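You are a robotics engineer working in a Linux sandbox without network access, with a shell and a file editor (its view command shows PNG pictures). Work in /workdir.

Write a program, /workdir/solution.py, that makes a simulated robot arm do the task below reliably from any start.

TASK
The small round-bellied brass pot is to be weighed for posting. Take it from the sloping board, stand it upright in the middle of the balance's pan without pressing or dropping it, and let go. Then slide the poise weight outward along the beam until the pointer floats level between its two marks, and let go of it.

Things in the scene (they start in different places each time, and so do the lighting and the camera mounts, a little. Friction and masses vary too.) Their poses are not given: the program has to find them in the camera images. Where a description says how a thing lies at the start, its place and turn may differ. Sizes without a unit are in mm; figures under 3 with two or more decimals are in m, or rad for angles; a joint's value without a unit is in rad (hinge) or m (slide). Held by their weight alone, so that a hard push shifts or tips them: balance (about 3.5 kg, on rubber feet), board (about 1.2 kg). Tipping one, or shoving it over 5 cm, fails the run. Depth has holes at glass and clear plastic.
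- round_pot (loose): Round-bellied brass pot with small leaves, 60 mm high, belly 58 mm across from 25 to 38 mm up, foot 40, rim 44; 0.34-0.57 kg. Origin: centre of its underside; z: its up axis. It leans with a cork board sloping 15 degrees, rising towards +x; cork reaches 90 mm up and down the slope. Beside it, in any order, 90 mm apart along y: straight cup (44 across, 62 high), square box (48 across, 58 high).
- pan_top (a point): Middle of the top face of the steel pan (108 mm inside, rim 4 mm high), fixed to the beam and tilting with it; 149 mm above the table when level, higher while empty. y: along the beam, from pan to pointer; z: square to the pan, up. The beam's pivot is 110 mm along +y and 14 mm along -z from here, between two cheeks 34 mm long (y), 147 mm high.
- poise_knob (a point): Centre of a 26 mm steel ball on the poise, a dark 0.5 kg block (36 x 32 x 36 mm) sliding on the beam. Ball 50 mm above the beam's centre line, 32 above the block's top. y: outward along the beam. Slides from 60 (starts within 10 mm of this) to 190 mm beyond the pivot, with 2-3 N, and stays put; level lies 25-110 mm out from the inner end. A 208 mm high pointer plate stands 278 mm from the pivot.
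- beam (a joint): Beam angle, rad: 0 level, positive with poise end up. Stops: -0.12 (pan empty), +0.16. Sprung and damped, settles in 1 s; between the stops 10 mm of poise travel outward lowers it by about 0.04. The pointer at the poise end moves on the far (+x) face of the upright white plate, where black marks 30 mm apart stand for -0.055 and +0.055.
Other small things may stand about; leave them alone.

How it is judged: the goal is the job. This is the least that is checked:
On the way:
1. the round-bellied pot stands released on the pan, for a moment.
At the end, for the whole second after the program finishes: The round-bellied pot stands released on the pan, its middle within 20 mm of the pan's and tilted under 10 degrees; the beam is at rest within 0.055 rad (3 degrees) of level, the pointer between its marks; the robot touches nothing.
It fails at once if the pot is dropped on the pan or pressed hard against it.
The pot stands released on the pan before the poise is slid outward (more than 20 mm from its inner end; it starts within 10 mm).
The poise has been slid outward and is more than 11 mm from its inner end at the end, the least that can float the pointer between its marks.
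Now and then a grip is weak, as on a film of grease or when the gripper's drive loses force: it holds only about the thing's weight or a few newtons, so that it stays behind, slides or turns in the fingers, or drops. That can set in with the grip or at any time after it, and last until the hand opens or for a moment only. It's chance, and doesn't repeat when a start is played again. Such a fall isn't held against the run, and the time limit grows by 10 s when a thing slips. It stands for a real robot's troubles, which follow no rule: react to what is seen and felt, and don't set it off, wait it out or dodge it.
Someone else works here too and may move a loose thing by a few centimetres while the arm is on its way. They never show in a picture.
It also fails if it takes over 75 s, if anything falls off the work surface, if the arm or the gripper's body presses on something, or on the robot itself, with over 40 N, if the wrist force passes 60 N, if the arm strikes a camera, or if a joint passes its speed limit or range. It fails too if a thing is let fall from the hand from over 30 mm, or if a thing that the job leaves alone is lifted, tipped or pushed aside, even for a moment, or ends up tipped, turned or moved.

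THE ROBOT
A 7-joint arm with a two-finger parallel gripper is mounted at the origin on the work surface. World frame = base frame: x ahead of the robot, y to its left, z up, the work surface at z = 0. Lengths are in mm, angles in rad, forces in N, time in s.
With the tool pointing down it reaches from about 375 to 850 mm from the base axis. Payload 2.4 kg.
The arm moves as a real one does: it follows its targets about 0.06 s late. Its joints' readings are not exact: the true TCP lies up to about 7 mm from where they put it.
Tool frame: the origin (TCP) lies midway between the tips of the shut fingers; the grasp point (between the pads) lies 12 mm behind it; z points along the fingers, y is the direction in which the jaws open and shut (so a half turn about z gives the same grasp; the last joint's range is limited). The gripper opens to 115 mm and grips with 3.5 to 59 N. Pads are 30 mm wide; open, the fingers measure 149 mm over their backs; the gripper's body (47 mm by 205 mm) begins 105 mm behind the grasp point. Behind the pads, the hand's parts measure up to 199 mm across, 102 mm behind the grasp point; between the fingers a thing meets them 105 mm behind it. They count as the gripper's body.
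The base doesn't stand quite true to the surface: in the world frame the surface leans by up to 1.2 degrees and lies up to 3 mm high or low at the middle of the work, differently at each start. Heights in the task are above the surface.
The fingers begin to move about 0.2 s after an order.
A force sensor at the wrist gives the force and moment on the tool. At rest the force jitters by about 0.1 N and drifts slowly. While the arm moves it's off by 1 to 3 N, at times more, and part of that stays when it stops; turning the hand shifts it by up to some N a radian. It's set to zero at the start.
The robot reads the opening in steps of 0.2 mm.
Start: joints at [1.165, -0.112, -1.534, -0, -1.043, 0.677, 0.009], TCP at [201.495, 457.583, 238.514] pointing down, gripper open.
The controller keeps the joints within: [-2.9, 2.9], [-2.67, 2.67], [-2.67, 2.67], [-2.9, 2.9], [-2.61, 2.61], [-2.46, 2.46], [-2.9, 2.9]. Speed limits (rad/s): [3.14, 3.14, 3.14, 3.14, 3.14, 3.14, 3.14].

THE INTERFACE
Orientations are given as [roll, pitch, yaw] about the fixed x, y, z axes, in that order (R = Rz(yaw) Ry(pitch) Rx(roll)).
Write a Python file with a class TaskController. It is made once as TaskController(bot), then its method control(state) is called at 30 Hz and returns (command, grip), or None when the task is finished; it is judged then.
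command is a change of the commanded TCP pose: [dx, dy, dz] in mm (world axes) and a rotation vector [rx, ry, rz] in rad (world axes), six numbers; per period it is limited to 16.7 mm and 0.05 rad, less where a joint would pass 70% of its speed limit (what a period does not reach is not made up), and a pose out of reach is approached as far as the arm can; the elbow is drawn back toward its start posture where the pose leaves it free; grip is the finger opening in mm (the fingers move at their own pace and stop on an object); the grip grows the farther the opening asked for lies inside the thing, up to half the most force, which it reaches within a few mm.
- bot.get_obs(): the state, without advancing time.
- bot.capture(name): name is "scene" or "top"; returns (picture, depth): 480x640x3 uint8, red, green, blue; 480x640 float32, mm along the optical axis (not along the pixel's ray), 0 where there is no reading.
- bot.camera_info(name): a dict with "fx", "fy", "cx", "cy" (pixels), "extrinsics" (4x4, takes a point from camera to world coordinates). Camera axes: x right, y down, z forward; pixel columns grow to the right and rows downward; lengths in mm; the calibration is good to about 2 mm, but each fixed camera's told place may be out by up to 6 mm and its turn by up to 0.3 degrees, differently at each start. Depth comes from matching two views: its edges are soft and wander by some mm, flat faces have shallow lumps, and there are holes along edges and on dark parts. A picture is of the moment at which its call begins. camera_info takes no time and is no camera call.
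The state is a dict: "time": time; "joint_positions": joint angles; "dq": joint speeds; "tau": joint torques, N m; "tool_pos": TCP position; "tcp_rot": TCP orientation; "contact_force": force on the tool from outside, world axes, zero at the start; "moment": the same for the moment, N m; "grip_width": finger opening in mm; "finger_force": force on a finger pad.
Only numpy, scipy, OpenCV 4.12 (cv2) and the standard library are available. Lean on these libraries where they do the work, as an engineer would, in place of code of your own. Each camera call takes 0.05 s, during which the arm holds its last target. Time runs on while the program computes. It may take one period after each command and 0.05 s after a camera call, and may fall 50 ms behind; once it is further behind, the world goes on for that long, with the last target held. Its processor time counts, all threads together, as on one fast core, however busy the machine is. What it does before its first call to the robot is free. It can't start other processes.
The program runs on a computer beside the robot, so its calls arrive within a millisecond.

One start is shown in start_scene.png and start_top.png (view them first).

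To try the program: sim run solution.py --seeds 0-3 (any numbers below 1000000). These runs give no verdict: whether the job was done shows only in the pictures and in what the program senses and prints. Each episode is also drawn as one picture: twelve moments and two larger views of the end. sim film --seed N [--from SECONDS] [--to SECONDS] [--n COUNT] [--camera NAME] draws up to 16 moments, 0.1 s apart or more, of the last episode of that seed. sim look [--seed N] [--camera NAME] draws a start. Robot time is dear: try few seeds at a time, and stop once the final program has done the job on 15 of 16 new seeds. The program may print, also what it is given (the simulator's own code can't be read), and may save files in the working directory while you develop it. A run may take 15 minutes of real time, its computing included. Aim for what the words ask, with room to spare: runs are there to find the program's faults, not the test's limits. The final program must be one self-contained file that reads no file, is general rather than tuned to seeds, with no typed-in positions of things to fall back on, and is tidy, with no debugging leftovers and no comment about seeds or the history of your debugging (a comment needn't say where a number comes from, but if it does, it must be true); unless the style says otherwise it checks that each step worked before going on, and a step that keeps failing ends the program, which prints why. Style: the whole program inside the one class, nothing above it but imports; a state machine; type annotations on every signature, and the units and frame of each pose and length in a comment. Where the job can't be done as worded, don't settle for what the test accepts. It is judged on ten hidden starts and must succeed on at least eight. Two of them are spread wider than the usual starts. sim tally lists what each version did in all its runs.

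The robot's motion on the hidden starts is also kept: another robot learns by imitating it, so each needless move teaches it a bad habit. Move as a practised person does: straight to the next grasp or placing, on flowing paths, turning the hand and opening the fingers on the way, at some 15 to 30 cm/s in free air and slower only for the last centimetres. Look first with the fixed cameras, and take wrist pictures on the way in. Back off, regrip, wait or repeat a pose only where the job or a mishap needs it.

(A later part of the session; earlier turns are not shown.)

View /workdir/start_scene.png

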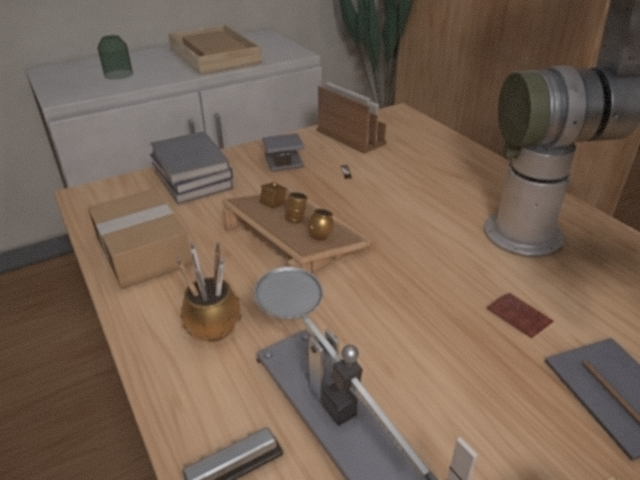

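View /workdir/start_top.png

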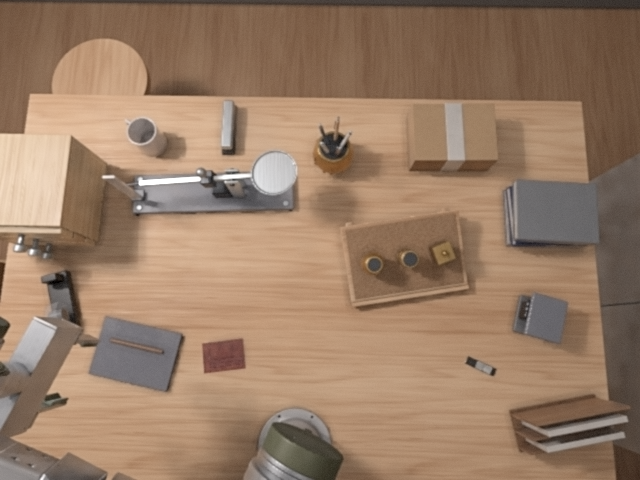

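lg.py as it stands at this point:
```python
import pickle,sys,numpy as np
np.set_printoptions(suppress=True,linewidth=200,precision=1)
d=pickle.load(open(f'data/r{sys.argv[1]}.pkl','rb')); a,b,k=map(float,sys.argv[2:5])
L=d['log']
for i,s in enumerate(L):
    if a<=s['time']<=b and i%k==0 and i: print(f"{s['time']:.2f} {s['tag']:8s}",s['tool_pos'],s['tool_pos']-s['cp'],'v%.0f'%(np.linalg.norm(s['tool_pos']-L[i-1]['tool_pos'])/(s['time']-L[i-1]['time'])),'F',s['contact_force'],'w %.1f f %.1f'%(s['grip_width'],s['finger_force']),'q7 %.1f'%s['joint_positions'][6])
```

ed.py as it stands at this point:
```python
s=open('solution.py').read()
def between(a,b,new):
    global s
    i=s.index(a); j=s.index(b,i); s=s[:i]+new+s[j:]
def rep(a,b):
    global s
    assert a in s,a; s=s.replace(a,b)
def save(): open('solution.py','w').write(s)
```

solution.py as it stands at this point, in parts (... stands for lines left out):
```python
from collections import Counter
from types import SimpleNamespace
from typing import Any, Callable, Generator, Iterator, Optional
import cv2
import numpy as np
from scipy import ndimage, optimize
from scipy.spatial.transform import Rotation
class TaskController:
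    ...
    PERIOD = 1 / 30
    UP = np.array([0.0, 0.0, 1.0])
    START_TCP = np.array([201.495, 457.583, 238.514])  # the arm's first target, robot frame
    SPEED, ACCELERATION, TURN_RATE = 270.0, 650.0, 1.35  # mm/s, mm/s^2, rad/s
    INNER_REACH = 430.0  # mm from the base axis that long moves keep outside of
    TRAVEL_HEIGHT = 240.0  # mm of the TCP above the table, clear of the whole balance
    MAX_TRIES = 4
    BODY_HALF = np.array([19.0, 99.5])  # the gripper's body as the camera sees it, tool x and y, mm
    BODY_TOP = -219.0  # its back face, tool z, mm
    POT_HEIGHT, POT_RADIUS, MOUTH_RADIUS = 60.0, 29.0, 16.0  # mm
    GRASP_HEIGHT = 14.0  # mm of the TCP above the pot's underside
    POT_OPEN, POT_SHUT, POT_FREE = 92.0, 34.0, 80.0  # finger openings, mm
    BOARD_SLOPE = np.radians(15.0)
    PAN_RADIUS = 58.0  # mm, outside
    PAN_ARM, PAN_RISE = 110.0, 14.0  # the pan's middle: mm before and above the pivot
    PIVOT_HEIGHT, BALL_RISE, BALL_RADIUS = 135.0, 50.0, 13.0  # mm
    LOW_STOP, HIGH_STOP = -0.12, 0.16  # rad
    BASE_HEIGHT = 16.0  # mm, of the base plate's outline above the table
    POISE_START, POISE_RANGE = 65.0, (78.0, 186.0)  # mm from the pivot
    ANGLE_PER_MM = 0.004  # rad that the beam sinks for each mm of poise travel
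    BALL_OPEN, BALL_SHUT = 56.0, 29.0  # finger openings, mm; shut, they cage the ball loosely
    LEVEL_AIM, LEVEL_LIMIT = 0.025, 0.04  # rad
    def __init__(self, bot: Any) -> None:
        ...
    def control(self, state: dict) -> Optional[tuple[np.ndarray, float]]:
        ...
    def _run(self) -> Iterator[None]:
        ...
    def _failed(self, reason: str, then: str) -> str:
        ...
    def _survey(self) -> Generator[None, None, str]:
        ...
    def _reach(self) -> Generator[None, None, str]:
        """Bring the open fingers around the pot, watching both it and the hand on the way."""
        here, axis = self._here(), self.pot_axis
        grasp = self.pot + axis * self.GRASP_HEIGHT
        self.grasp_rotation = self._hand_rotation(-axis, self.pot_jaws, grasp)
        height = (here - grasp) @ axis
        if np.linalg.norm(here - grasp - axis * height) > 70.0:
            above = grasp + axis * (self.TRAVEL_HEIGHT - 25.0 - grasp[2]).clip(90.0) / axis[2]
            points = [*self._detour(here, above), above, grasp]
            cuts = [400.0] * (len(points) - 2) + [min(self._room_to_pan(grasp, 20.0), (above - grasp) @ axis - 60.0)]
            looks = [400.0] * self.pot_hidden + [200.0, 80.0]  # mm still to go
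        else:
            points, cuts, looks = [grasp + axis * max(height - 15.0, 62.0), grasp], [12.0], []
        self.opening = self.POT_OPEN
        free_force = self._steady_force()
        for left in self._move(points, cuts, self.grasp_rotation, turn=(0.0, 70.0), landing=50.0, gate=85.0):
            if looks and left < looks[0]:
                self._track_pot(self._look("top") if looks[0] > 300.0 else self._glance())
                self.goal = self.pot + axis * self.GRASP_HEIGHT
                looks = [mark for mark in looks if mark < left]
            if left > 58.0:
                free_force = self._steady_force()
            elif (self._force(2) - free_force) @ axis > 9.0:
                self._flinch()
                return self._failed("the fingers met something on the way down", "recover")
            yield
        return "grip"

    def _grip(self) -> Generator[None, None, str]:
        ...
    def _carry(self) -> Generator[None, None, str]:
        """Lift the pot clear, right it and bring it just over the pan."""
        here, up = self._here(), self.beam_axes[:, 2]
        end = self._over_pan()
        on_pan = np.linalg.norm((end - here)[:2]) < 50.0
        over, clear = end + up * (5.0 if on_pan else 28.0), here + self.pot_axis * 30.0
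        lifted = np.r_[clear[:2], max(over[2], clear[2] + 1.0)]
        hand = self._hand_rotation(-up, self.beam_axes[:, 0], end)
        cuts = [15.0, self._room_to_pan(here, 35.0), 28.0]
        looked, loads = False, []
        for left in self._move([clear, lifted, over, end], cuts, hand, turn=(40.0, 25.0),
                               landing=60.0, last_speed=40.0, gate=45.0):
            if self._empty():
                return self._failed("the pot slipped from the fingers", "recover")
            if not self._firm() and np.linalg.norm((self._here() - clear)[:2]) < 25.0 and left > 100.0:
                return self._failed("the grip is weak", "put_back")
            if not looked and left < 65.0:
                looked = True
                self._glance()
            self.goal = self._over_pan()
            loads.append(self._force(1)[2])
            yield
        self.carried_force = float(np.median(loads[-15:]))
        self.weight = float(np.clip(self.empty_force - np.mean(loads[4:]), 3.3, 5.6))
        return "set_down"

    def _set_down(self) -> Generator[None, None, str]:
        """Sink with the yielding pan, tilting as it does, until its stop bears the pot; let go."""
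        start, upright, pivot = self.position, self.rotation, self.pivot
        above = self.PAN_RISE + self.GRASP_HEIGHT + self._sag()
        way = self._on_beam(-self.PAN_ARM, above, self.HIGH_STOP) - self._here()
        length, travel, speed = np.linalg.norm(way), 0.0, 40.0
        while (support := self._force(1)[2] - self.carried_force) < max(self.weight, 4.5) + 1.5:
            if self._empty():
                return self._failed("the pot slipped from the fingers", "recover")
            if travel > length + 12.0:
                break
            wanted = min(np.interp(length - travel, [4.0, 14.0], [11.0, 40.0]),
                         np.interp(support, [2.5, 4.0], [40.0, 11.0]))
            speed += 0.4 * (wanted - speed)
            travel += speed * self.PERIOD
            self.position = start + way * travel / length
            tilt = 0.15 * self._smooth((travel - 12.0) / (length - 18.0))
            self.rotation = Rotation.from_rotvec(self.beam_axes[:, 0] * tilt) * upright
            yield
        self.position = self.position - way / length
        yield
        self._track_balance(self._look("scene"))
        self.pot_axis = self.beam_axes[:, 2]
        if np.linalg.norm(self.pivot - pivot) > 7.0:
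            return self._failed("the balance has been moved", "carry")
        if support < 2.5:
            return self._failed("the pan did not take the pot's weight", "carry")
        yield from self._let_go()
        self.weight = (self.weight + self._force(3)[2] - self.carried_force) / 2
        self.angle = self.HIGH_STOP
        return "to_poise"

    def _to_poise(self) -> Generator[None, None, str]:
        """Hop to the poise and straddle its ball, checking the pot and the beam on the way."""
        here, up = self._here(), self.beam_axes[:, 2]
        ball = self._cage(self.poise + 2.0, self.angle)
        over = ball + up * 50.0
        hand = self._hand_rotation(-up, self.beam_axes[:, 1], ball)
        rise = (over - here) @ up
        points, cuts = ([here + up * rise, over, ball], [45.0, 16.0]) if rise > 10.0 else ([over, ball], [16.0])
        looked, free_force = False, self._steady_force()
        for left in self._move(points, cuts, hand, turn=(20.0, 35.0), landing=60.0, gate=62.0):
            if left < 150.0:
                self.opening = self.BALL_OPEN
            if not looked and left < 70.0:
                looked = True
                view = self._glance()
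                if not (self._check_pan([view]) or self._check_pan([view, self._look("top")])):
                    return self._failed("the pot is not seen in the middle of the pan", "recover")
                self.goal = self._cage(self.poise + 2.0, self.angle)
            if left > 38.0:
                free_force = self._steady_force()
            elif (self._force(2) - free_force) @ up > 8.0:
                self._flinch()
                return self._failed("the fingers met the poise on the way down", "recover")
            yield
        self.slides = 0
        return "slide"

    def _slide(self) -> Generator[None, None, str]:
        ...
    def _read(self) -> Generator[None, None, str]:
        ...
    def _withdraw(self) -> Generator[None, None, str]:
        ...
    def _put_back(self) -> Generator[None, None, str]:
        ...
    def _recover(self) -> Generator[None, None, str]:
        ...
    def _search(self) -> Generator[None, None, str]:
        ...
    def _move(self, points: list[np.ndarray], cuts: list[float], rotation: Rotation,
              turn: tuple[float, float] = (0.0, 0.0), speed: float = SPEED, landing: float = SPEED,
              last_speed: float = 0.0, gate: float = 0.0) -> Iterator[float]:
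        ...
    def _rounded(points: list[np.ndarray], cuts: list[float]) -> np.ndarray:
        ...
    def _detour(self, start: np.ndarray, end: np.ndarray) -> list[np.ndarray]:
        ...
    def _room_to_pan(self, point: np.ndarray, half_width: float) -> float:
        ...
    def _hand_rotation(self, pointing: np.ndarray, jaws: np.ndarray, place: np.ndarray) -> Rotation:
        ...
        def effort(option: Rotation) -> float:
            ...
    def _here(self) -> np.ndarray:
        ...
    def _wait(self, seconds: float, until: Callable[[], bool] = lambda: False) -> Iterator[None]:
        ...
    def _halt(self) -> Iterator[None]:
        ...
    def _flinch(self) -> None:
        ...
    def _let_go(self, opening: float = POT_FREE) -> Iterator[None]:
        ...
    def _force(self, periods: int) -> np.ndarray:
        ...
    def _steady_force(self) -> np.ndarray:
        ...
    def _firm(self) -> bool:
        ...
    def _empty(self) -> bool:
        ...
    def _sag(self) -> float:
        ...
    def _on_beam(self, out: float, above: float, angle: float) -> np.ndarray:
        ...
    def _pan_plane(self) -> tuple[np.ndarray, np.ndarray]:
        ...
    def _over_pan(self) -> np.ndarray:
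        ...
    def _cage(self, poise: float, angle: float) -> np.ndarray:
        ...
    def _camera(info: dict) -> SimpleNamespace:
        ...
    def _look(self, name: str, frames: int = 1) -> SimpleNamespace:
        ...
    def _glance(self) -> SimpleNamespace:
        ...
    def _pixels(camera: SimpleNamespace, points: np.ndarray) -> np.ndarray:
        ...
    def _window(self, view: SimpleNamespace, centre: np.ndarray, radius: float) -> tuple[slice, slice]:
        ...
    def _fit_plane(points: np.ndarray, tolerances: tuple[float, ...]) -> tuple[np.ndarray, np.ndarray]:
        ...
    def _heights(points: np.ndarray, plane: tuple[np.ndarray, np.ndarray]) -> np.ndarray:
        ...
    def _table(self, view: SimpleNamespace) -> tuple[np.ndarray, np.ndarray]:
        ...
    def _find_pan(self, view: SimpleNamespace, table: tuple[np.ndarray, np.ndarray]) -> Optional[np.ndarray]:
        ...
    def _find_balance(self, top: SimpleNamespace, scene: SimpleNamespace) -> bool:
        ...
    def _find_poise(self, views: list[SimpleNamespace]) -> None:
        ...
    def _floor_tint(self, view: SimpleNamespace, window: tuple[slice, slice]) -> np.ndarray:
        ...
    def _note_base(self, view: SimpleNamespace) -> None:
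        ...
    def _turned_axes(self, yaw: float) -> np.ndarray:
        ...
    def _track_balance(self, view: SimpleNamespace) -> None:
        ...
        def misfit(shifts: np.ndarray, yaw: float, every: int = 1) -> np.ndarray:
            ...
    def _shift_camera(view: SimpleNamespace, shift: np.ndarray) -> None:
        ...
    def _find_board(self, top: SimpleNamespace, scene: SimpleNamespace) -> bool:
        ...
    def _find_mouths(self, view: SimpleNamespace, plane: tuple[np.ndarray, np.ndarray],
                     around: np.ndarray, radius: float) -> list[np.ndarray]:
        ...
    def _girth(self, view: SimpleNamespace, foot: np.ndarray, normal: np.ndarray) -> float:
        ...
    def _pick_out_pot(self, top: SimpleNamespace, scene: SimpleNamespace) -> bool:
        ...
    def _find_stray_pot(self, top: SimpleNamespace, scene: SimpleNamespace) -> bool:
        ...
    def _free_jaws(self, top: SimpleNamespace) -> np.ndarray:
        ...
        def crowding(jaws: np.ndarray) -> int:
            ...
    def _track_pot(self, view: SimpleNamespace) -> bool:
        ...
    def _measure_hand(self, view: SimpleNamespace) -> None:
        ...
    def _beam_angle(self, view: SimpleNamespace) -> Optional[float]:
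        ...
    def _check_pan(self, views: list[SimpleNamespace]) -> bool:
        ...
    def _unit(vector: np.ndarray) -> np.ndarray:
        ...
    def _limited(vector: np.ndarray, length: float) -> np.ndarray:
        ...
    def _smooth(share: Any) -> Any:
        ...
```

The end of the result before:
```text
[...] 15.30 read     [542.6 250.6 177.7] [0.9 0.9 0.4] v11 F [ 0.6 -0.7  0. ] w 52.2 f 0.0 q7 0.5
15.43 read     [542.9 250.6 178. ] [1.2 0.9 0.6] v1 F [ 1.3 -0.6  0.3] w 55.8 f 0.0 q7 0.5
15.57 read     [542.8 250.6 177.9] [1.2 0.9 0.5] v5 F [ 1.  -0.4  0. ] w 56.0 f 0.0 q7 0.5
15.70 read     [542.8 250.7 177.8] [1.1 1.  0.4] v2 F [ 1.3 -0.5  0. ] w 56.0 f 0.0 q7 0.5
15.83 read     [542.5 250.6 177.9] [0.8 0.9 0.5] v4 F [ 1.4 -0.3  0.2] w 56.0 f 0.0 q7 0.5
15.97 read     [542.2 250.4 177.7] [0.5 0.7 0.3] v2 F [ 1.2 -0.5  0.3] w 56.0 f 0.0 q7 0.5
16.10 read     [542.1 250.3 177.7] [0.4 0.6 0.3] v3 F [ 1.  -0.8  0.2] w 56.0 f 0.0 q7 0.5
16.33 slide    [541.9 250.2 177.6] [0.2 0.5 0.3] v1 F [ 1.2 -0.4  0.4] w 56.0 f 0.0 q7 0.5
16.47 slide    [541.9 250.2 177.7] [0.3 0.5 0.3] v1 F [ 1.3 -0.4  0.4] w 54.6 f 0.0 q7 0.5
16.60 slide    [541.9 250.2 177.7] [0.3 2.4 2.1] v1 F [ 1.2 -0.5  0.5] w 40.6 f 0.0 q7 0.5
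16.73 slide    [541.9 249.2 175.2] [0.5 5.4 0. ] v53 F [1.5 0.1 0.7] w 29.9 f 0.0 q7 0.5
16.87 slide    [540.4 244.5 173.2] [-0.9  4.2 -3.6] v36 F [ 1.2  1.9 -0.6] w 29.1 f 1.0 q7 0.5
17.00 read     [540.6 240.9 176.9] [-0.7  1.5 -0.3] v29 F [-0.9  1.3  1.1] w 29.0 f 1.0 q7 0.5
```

```bash
cd /workdir; python3 lg.py 43881 8.3 9.6 2 | cut -c1-100; echo;  python3 lg.py 49852 9.5 10.5 1| cut -c1-100; echo; python3 lg.py 45649 9.2 9.8 1| cut -c1-100;echo; python3 lg.py 96638 7.5 8.9 2| cut -c1-100
```

```text
8.33 set_down [503.5  29.8 150.6] [-0.7 -0.9  0.7] v25 F [-0.3  1.2 -3.2] w 57.5 f 29.5 q7 1.6
8.40 set_down [503.5  29.8 149.3] [-0.7 -0.7  0.7] v18 F [-0.8  1.3 -3. ] w 57.5 f 29.5 q7 1.6
8.47 set_down [503.6  29.9 148.4] [-0.5 -0.4  0.8] v12 F [-0.7  1.4 -2.9] w 57.5 f 29.5 q7 1.6
8.53 set_down [504.   30.  147.8] [-0.1 -0.2  1. ] v11 F [-0.7  1.4 -3. ] w 57.5 f 29.5 q7 1.6
8.60 set_down [504.3  30.  147.2] [ 0.1 -0.1  1.2] v9 F [-0.8  1.2 -2.9] w 57.5 f 29.5 q7 1.6
8.67 set_down [504.3  30.  146.7] [0.1 0.  1.4] v8 F [-0.9  1.2 -2.6] w 57.5 f 29.5 q7 1.6
8.73 set_down [504.3  30.1 146.1] [0.1 0.1 1.5] v8 F [-1.   1.3 -2.7] w 57.5 f 29.5 q7 1.6
8.80 set_down [504.4  30.1 145.6] [0.3 0.2 1.8] v8 F [-0.8  1.1 -2.3] w 57.5 f 29.5 q7 1.6
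8.87 set_down [504.5  30.1 145.1] [0.4 0.3 2. ] v8 F [-0.6  1.1 -2.1] w 57.5 f 29.5 q7 1.6
8.93 set_down [504.6  30.1 144.6] [0.5 0.4 2.2] v8 F [-0.7  0.8 -2. ] w 57.5 f 29.5 q7 1.6
9.00 set_down [504.7  30.  144.1] [0.6 0.4 2.4] v8 F [-0.7  1.1 -2.1] w 57.5 f 29.5 q7 1.6
9.07 set_down [504.7  29.9 143.6] [0.6 0.4 2.6] v8 F [-1.1  1.1 -1.8] w 57.5 f 29.5 q7 1.6
9.13 set_down [504.7  29.7 143. ] [0.7 0.3 2.8] v10 F [-1.1  0.8 -1.3] w 57.5 f 29.5 q7 1.6
9.20 set_down [504.9  29.5 142.6] [0.8 0.  1.4] v4 F [-1.6  1.   2.8] w 57.5 f 29.5 q7 1.6
9.32 set_down [505.   29.5 142.5] [ 0.9 -0.   1.3] v0 F [-1.8  0.4  5.3] w 57.5 f 29.5 q7 1.6
9.38 set_down [505.   29.5 142.5] [ 0.9 -0.   1.3] v1 F [-2.   0.5  7.3] w 57.5 f 29.5 q7 1.6
9.45 set_down [505.   29.5 142.5] [ 0.9 -0.   1.3] v0 F [-2.2  0.4  7.9] w 57.5 f 29.5 q7 1.6
9.52 set_down [505.3  29.7 141.7] [1.3 0.2 0.5] v22 F [ 1.3  1.9 -0.5] w 61.7 f 0.0 q7 1.6
9.58 set_down [504.3  29.6 140.9] [ 0.2  0.1 -0.3] v10 F [-0.9  1.3 -0.7] w 69.0 f 0.0 q7 1.6

9.50 set_down [637.5  14.6 150.7] [-0.2 -0.4  0.7] v13 F [-1.1 -2.7 -0.2] w 57.0 f 29.5 q7 1.6
9.53 set_down [637.6  14.6 150.4] [-0.  -0.2  0.9] v9 F [-1.2 -2.8 -0.2] w 57.0 f 29.5 q7 1.6
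9.57 set_down [637.6  14.6 150.2] [-0.  -0.2  1. ] v8 F [-1.4 -2.9 -0.3] w 57.0 f 29.5 q7 1.6
9.60 set_down [637.6  14.6 149.9] [-0.1 -0.2  1.1] v9 F [-1.6 -3.  -0.4] w 57.0 f 29.5 q7 1.6
9.63 set_down [637.6  14.7 149.6] [-0.  -0.1  1.1] v9 F [-1.8 -3.  -0.5] w 57.0 f 29.5 q7 1.6
9.67 set_down [637.6  14.7 149.3] [-0.  -0.   1.2] v8 F [-1.8 -3.2 -0.7] w 57.0 f 29.5 q7 1.6
9.70 set_down [637.6  14.7 149.1] [-0.  -0.   1.4] v7 F [-1.6 -2.9 -0.6] w 57.0 f 29.5 q7 1.6
9.73 set_down [637.6  14.7 148.8] [-0.   0.   1.5] v7 F [-1.8 -2.8 -0.2] w 57.0 f 29.5 q7 1.6
9.77 set_down [637.7  14.7 148.6] [0.1 0.1 1.6] v8 F [-1.6 -3.2 -0.5] w 57.0 f 29.5 q7 1.6
9.80 set_down [637.8  14.8 148.4] [0.2 0.2 1.7] v8 F [-1.3 -3.1 -0.3] w 57.0 f 29.5 q7 1.6
9.83 set_down [637.9  14.8 148.1] [0.3 0.2 1.9] v7 F [-1.6 -3.1 -0.1] w 57.0 f 29.5 q7 1.6
9.87 set_down [637.9  14.8 147.9] [0.3 0.3 2. ] v7 F [-1.7 -2.6  0. ] w 57.0 f 29.5 q7 1.6
9.90 set_down [637.9  14.8 147.7] [0.3 0.3 2.1] v7 F [-1.4 -2.8 -0.2] w 57.0 f 29.5 q7 1.6
9.93 set_down [637.9  14.8 147.4] [0.3 0.4 2.2] v8 F [-1.6 -2.8 -0.1] w 57.0 f 29.5 q7 1.6
9.97 set_down [637.9  14.8 147.2] [0.3 0.4 2.4] v7 F [-1.4 -2.8  0.1] w 57.0 f 29.5 q7 1.6
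10.00 set_down [637.9  14.8 146.9] [0.3 0.4 2.5] v8 F [-1.4 -2.7  0. ] w 57.0 f 29.5 q7 1.6
10.03 set_down [638.   14.8 146.7] [0.4 0.5 2.6] v7 F [-1.3 -2.8  0.2] w 57.0 f 29.5 q7 1.6
10.07 set_down [638.   14.8 146.5] [0.5 0.5 2.8] v7 F [-1.3 -2.6  0.4] w 57.0 f 29.5 q7 1.6
10.10 set_down [638.1  14.8 146.2] [0.5 0.5 2.9] v7 F [-1.6 -2.9  0.7] w 57.0 f 29.5 q7 1.6
10.13 set_down [638.1  14.8 146. ] [0.5 0.6 3. ] v7 F [-1.6 -2.7  0.6] w 57.0 f 29.5 q7 1.6
10.17 set_down [638.1  14.7 145.8] [0.6 0.6 3.2] v7 F [-1.7 -2.7  0.6] w 57.0 f 29.5 q7 1.6
10.20 set_down [638.2  14.7 145.5] [0.7 0.6 3.3] v9 F [-1.5 -2.1  0.7] w 57.0 f 29.5 q7 1.6
10.23 set_down [638.4  14.6 145.1] [0.8 0.3 1.9] v13 F [-1.6 -3.5  4.7] w 57.0 f 29.5 q7 1.6
10.27 set_down [638.4  14.5 145.1] [0.8 0.3 1.8] v2 F [-2.5 -2.4  5. ] w 57.0 f 29.5 q7 1.6
10.35 set_down [638.6  14.3 145. ] [1.  0.1 1.8] v3 F [-1.9 -3.1  6.1] w 57.0 f 29.5 q7 1.6
10.38 set_down [638.6  14.3 145. ] [1.  0.1 1.8] v0 F [-2.1 -3.1  6.3] w 57.0 f 29.5 q7 1.6
10.42 set_down [638.6  14.3 145. ] [1.  0.1 1.8] v1 F [-2.1 -3.1  6.9] w 57.0 f 29.5 q7 1.6
10.45 set_down [638.6  14.3 145. ] [1.  0.1 1.8] v0 F [-2.1 -3.   6.8] w 57.0 f 29.5 q7 1.6
10.48 set_down [638.6  14.3 145. ] [1.  0.1 1.8] v1 F [-2.  -3.1  6.9] w 57.0 f 29.5 q7 1.6

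9.22 set_down [ 607.1 -105.6  150.8] [ 0.  -0.5  2.2] v12 F [-1.7 -1.8 -2.2] w 57.2 f 29.5 q7 1.3
9.25 set_down [ 607.5 -105.5  151. ] [ 0.4 -0.4  2.8] v13 F [-1.5 -1.7 -1.9] w 57.2 f 29.5 q7 1.3
9.28 set_down [ 607.7 -105.5  151. ] [ 0.5 -0.4  3.2] v5 F [-1.4 -1.8 -1.9] w 57.2 f 29.5 q7 1.3
9.32 set_down [ 607.7 -105.6  150.9] [ 0.5 -0.4  3.5] v4 F [-1.7 -1.9 -2. ] w 57.2 f 29.5 q7 1.3
9.35 set_down [ 607.8 -105.6  150.7] [ 0.6 -0.4  3.7] v7 F [-2.1 -1.6 -1.9] w 57.2 f 29.5 q7 1.3
9.38 set_down [ 608.  -105.6  150.4] [ 0.9 -0.3  3.7] v13 F [-1.9 -1.8 -2. ] w 57.2 f 29.5 q7 1.3
9.42 set_down [ 608.3 -105.7  149.9] [ 1.1 -0.4  3.6] v16 F [-1.7 -1.7 -1.6] w 57.2 f 29.5 q7 1.3
9.45 set_down [ 608.4 -105.8  149.3] [ 1.2 -0.4  3.4] v19 F [-1.6 -2.1 -1.2] w 57.2 f 29.5 q7 1.3
9.48 set_down [ 608.4 -105.9  148.6] [ 1.2 -0.5  3.1] v20 F [-1.3 -2.6 -1.1] w 57.2 f 29.5 q7 1.3
9.52 set_down [ 608.4 -106.   148. ] [ 1.2 -0.5  2.8] v20 F [-1.1 -2.9 -0.9] w 57.2 f 29.5 q7 1.3
9.55 set_down [ 608.4 -106.1  147.5] [ 1.2 -0.8  1.3] v15 F [-2.1 -4.3  6.5] w 57.2 f 29.5 q7 1.3
9.58 set_down [ 608.4 -106.1  147.6] [ 1.3 -0.8  1.4] v3 F [-1.6 -2.6  2.1] w 57.2 f 29.5 q7 1.3
9.67 set_down [ 608.4 -106.1  147.5] [ 1.3 -0.7  1.3] v1 F [-1.8 -3.2  3.6] w 57.2 f 29.5 q7 1.3
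9.70 set_down [ 608.4 -106.1  147.5] [ 1.3 -0.8  1.3] v0 F [-2.  -2.9  3.6] w 57.2 f 29.5 q7 1.3
9.73 set_down [ 608.4 -106.1  147.5] [ 1.3 -0.7  1.3] v1 F [-1.9 -3.4  3.9] w 57.2 f 29.5 q7 1.3
9.77 set_down [ 608.4 -106.1  147.5] [ 1.3 -0.7  1.3] v0 F [-1.8 -3.4  4.3] w 57.2 f 29.5 q7 1.3
9.80 set_down [ 608.4 -106.1  147.5] [ 1.3 -0.7  1.3] v1 F [-1.8 -3.3  5.1] w 57.2 f 29.5 q7 1.3

7.52 carry    [627.1  16.5 201.9] [-0.7 -0.3  7.9] v69 F [ 3.5  0.3 -2.7] w 57.0 f 29.5 q7 1.7
7.58 carry    [629.8  16.7 198.6] [ 1.9 -0.2  7.5] v62 F [ 4.3 -0.3 -2.5] w 57.0 f 29.5 q7 1.7
7.65 set_down [628.7  16.8 193.8] [0.9 0.2 5.3] v80 F [ 3.9  0.5 -3.3] w 57.0 f 29.5 q7 1.7
7.72 set_down [626.9  16.7 189.9] [-0.9  0.4  4.1] v55 F [ 2.8  0.4 -3.8] w 57.0 f 29.5 q7 1.7
7.78 set_down [627.6  16.7 187.6] [-0.2  0.7  4.4] v37 F [ 3.9  0.2 -2.9] w 57.0 f 29.5 q7 1.7
7.85 set_down [628.4  16.8 185.2] [0.7 1.1 4.7] v38 F [ 3.7  0.6 -2.9] w 57.0 f 29.5 q7 1.7
7.92 set_down [628.   16.7 182.4] [0.4 1.4 4.4] v46 F [ 4.  -0.1 -3.1] w 57.0 f 29.5 q7 1.7
7.98 set_down [627.8  16.7 179.5] [0.2 1.7 4.2] v40 F [ 3.4 -0.2 -2.2] w 57.0 f 29.5 q7 1.7
8.05 set_down [627.9  16.6 176.9] [0.3 1.9 4.3] v38 F [ 3.3 -0.1 -1.2] w 57.0 f 29.5 q7 1.7
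8.12 set_down [628.   16.3 174.3] [0.5 1.9 4.3] v41 F [ 2.8  0.2 -0.7] w 57.0 f 29.5 q7 1.7
8.18 set_down [627.9  15.5 171.2] [0.4 1.4 3.8] v50 F [ 3.5  0.3 -0.6] w 57.0 f 29.5 q7 1.6
8.25 set_down [627.7  14.5 168. ] [0.3 0.7 3.2] v48 F [ 3.2 -0.2 -0.4] w 57.0 f 29.5 q7 1.6
8.32 set_down [627.6  13.7 165.3] [0.2 0.2 3. ] v41 F [3.6 0.4 0.3] w 57.0 f 29.5 q7 1.6
8.38 set_down [627.4  12.9 162.9] [ 0.1 -0.4  2.9] v38 F [3.1 0.7 0.2] w 57.0 f 29.5 q7 1.6
8.45 set_down [627.4  12.3 160.9] [ 0.1 -0.7  2.8] v29 F [3.6 0.4 0.5] w 57.0 f 29.5 q7 1.6
8.52 set_down [627.3  11.8 159.3] [ 0.  -1.   2.8] v23 F [2.8 0.1 0.9] w 57.0 f 29.5 q7 1.6
8.58 set_down [627.2  11.6 157.6] [-0.  -1.1  2.4] v26 F [ 2.9 -0.6  1.3] w 57.0 f 29.5 q7 1.6
8.65 set_down [627.2  11.2 156.1] [-0.  -1.3  1.7] v22 F [ 3.  -1.8  2.5] w 57.0 f 29.5 q7 1.6
8.72 set_down [627.2  11.2 155.1] [ 0.  -1.3  1.6] v12 F [ 2.5 -2.7  3.2] w 57.0 f 29.5 q7 1.6
8.78 carry    [627.4  11.4 154.6] [ 0.2 -1.2 -0.6] v9 F [ 2.3 -3.4  5.9] w 57.0 f 29.5 q7 1.6
8.90 carry    [627.5  11.6 154.7] [ 0.3 -1.  -3.1] v5 F [ 2.1 -3.6  4. ] w 57.0 f 29.5 q7 1.6
```

```bash
cd /workdir; python3 - <<'E'
from ed import *
rep("< max(self.weight, 4.5) + 1.5:","< self.weight + 1.3:")
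rep('''        self.position = self.position - way / length
        yield
''','''        self._flinch()
        yield
''')
rep('''        looked, loads = False, []
''','''        looks, loads = [65.0, 11.0], []  # mm still to go; N
''')
rep('''            if not looked and left < 65.0:
                looked = True
                self._glance()
''','''            if looks and left < looks[0]:
                self._glance()
                looks = [mark for mark in looks if mark < left]
''')
save()
E
cat > fault_tail.py <<'E'

_W = TaskController
class TaskController(_W):
    def __init__(s,bot):
        super().__init__(bot); s.mode=MODES.get(s.id,''); s.t0=None; s.done=False; print('  mode',s.mode)
    def _pick_out_pot(s,t,sc):
        r=super()._pick_out_pot(t,sc)
        if s.mode=='moved': s.pot=s.pot+np.cross(s.pot_axis,s.pot_jaws)*25+s.pot_jaws*20
        return r
    def _track_pot(s,v):
        if s.mode=='blind' and not s.failures:
            if not s.done: s.pot=s.pot+s.pot_jaws*30; s.done=True
            return False
        return super()._track_pot(v)
    def control(s,st):
        r=super().control(st)
        if r is None: return r
        c,g=r; p=st['tool_pos']; pan=s._pan_plane()[0]
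        if s.mode.startswith('weak') and not s.done:
            if s.t0 is None and s.tag=='carry' and p[2]>s.pot[2]+float(s.mode[4:]): s.t0=st['time']
            if s.t0 is not None:
                if g>60: s.done=True
                elif st['finger_force']>0.3: g=57.6
        if s.mode.startswith('drop') and not s.done:
            if s.t0 is None and s.tag=='carry' and p[2]>170 and np.linalg.norm((p-pan)[:2])<float(s.mode[4:]): s.t0=st['time']
            if s.t0 is not None:
                if st['time']<s.t0+.2: g=62
                else: s.done=True
        return c,g
E
cat > gof.sh <<'E'
(cat solution.py wrap_tail.py; echo "MODES=$2"; cat fault_tail.py) > dbgf.py; sim run dbgf.py --seeds $1 | sed 's/peaks (forces.*limit)//' | grep -v printed:
E
bash gof.sh 10,11,14,15,21 "{1806:'moved',43881:'blind',66269:'weak10',49852:'drop220',2022:'drop190'}"
```

```text
seed 10: ran (17.52 s)
  : {'wrist_N': 7.64, 'joint_speed': 0.32}
      mode moved
      track 3.0 True [-18.5 -25.9  -5. ] hand [ 7.9  8.5 -1.6]
      track 3.6 True [ 0.1 -0.   0. ] hand [ 4.8  7.  -2.1]
      track 4.7 True [ 0.  -0.3 -0. ] hand [ 4.7  5.8 -3.7]
      pan to_poise True s=70 ang [0.148] [3.  7.1 1.1] hand [ 3.4  7.5 -2.6]
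      slide from 70 W 4.12
      pan read True s=127 ang [-0.024, -0.021] [ 1.5  4.3 -0.1] [-0.4  1.1 -0. ] hand [ 3.4  7.5 -2.6]
      pan withdraw True s=127 ang [-0.03, -0.022] [ 1.3  4.1 -0.1] [-0.7  0.6 -0. ] hand [ 4.4  9.7 -1.4]
    Done: the beam lies at -0.026 rad
      id 1806  survey@0.0 reach@0.0 grip@4.7 carry@5.2 set_down@7.8 to_poise@10.1 slide@12.5 read@14.1 withdraw@15.4
seed 11: ran (18.62 s)
  : {'wrist_N': 26.49, 'joint_speed': 0.32}
      mode blind
    4.0 s: the fingers met something on the way down
      pan recover False s=65 ang [-0.118, -0.119] hand [ 5.7  4.4 -0.4]
      track 4.5 True [-29.1  -0.1  -8.1] hand [ 5.7  4.4 -0.4]
      track 5.7 True [-0. -0. -0.] hand [ 6.4  3.4 -0.5]
      pan to_poise True s=65 ang [0.152] [1.3 8.9 1.4] hand [ 4.3  3.8 -1. ]
      slide from 65 W 5.12
      pan read True s=150 ang [0.006, 0.003] [-0.4  6.2  0. ] [-2.6 -0.7 -0. ] hand [ 4.3  3.8 -1. ]
      pan withdraw True s=150 ang [-0.001, 0.0] [ 0.1  6.3 -0. ] [-2.3 -1.2  0. ] hand [ 4.7  4.7 -0.8]
    Done: the beam lies at -0.001 rad
      id 43881  survey@0.0 reach@0.0 recover@4.0 reach@4.5 grip@5.7 carry@6.2 set_down@8.6 to_poise@10.9 slide@13.2 read@15.2 withdraw@16.5
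seed 14: ran (25.47 s)
  : {'wrist_N': 8.43, 'joint_speed': 0.35}
      mode weak10
      track 3.3 True [-0.4 -0.  -0.1] hand [0. 0. 0.]
      track 3.9 True [ 0.3 -0.7 -0. ] hand [ 4.8  5.2 -4.8]
      track 5.0 True [-0.2  0.  -0. ] hand [ 7.4  7.6 -5.3]
    5.9 s: the grip is weak
      pan recover False s=73 ang [-0.122, -0.123] hand [ 6.5  6.4 -5.2]
      track 9.4 True [-6.  -4.5 -2. ] hand [ 6.5  6.4 -5.2]
      track 10.5 True [-0.1 -0.1 -0. ] hand [ 8.2  6.9 -5.4]
      pan to_poise True s=73 ang [0.166] [0.1 2.9 0.5] hand [ 3.6  6.9 -5.2]
      slide from 73 W 4.64
      pan read True s=139 ang [0.052, 0.048] [-0.4  2.1  0.1] [-3.1 -1.2 -0.1] hand [ 3.6  6.9 -5.2]
      slide from 139 W 4.64
      pan read True s=151 ang [-0.022, -0.021] [-0.2  2.  -0. ] [-3.2 -1.4  0. ] hand [ 3.6  6.9 -5.2]
      pan withdraw True s=151 ang [-0.02, -0.021] [-0.3  2.  -0. ] [-3.1 -1.2  0. ] hand [ 3.   7.9 -4.7]
    Done: the beam lies at -0.020 rad
      id 66269  survey@0.0 reach@0.0 grip@4.9 carry@5.5 put_back@5.9 recover@8.3 reach@9.4 grip@10.5 carry@11.0 set_down@13.5 to_poise@15.7 slide@18.0 read@19.8 slide@21.1 read@22.1 withdraw@23.3
seed 15: ran (12.32 s)
  : {'wrist_N': 6.67, 'joint_speed': 0.35}
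      mode drop220
      track 3.4 True [-0.   0.4  0. ] hand [0. 0. 0.]
      track 4.0 True [-0.6 -0.3 -0.2] hand [ 2.2  5.3 -6. ]
      track 5.1 True [ 1.  -1.   0.1] hand [ 3.   4.5 -6.9]
    7.5 s: the pot slipped from the fingers
      pan recover False s=73 ang [-0.129, None] hand [-0.2  4.  -7.3]
      pan search False s=73 ang [-0.122, -0.123] hand [ 1.4  4.3 -7.1]
    10.3 s: the pot is not seen standing anywhere in reach
      pan search False s=73 ang [-0.124, -0.119] hand [ 2.1  4.4 -7.4]
    10.5 s: the pot is not seen standing anywhere in reach
      pan search False s=73 ang [-0.126, -0.125] hand [ 2.2  4.7 -7.2]
    10.7 s: the pot is not seen standing anywhere in reach
      pan search False s=73 ang [-0.125, -0.126] hand [ 2.9  4.4 -6.9]
    Giving up at 10.9 s: the pot is not seen standing anywhere in reach
      id 49852  survey@0.0 reach@0.0 grip@5.0 carry@5.6 recover@7.5 search@8.3 search@10.3 search@10.5 search@10.7
seed 21: ran (11.8 s)
  : {'wrist_N': 7.0, 'joint_speed': 0.23}
      mode drop190
      track 3.2 True [-0.  -0.1 -0. ] hand [5.1 5.3 0.8]
      track 3.9 True [-0.  -0.1 -0. ] hand [4.6 3.8 0.4]
      track 4.9 True [-0.4 -0.1 -0.1] hand [6.7 4.  1.3]
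    7.0 s: the pot slipped from the fingers
      pan recover False s=69 ang [-0.121, None] hand [2.3 4.1 1.3]
      pan search False s=69 ang [-0.126, -0.119] hand [3.9 4.3 0.9]
    9.8 s: the pot is not seen standing anywhere in reach
      pan search False s=69 ang [-0.128, -0.122] hand [4.3 4.4 1. ]
    10.0 s: the pot is not seen standing anywhere in reach
      pan search False s=69 ang [-0.124, -0.122] hand [3.4 4.3 1. ]
    10.2 s: the pot is not seen standing anywhere in reach
      pan search False s=69 ang [-0.122, -0.117] hand [3.7 4.3 0.9]
    Giving up at 10.3 s: the pot is not seen standing anywhere in reach
      id 2022  survey@0.0 reach@0.0 grip@4.9 carry@5.4 recover@7.0 search@7.8 search@9.8 search@10.0 search@10.2
seed 10 drawn, picture: /workdir/pics/film_42_10.png
seed 11 drawn, picture: /workdir/pics/film_42_11.png
seed 14 drawn, picture: /workdir/pics/film_42_14.png
seed 15 drawn, picture: /workdir/pics/film_42_15.png
seed 21 drawn, picture: /workdir/pics/film_42_21.png
5 run
```

View /workdir/pics/film_42_15.png

View /workdir/pics/film_42_21.png

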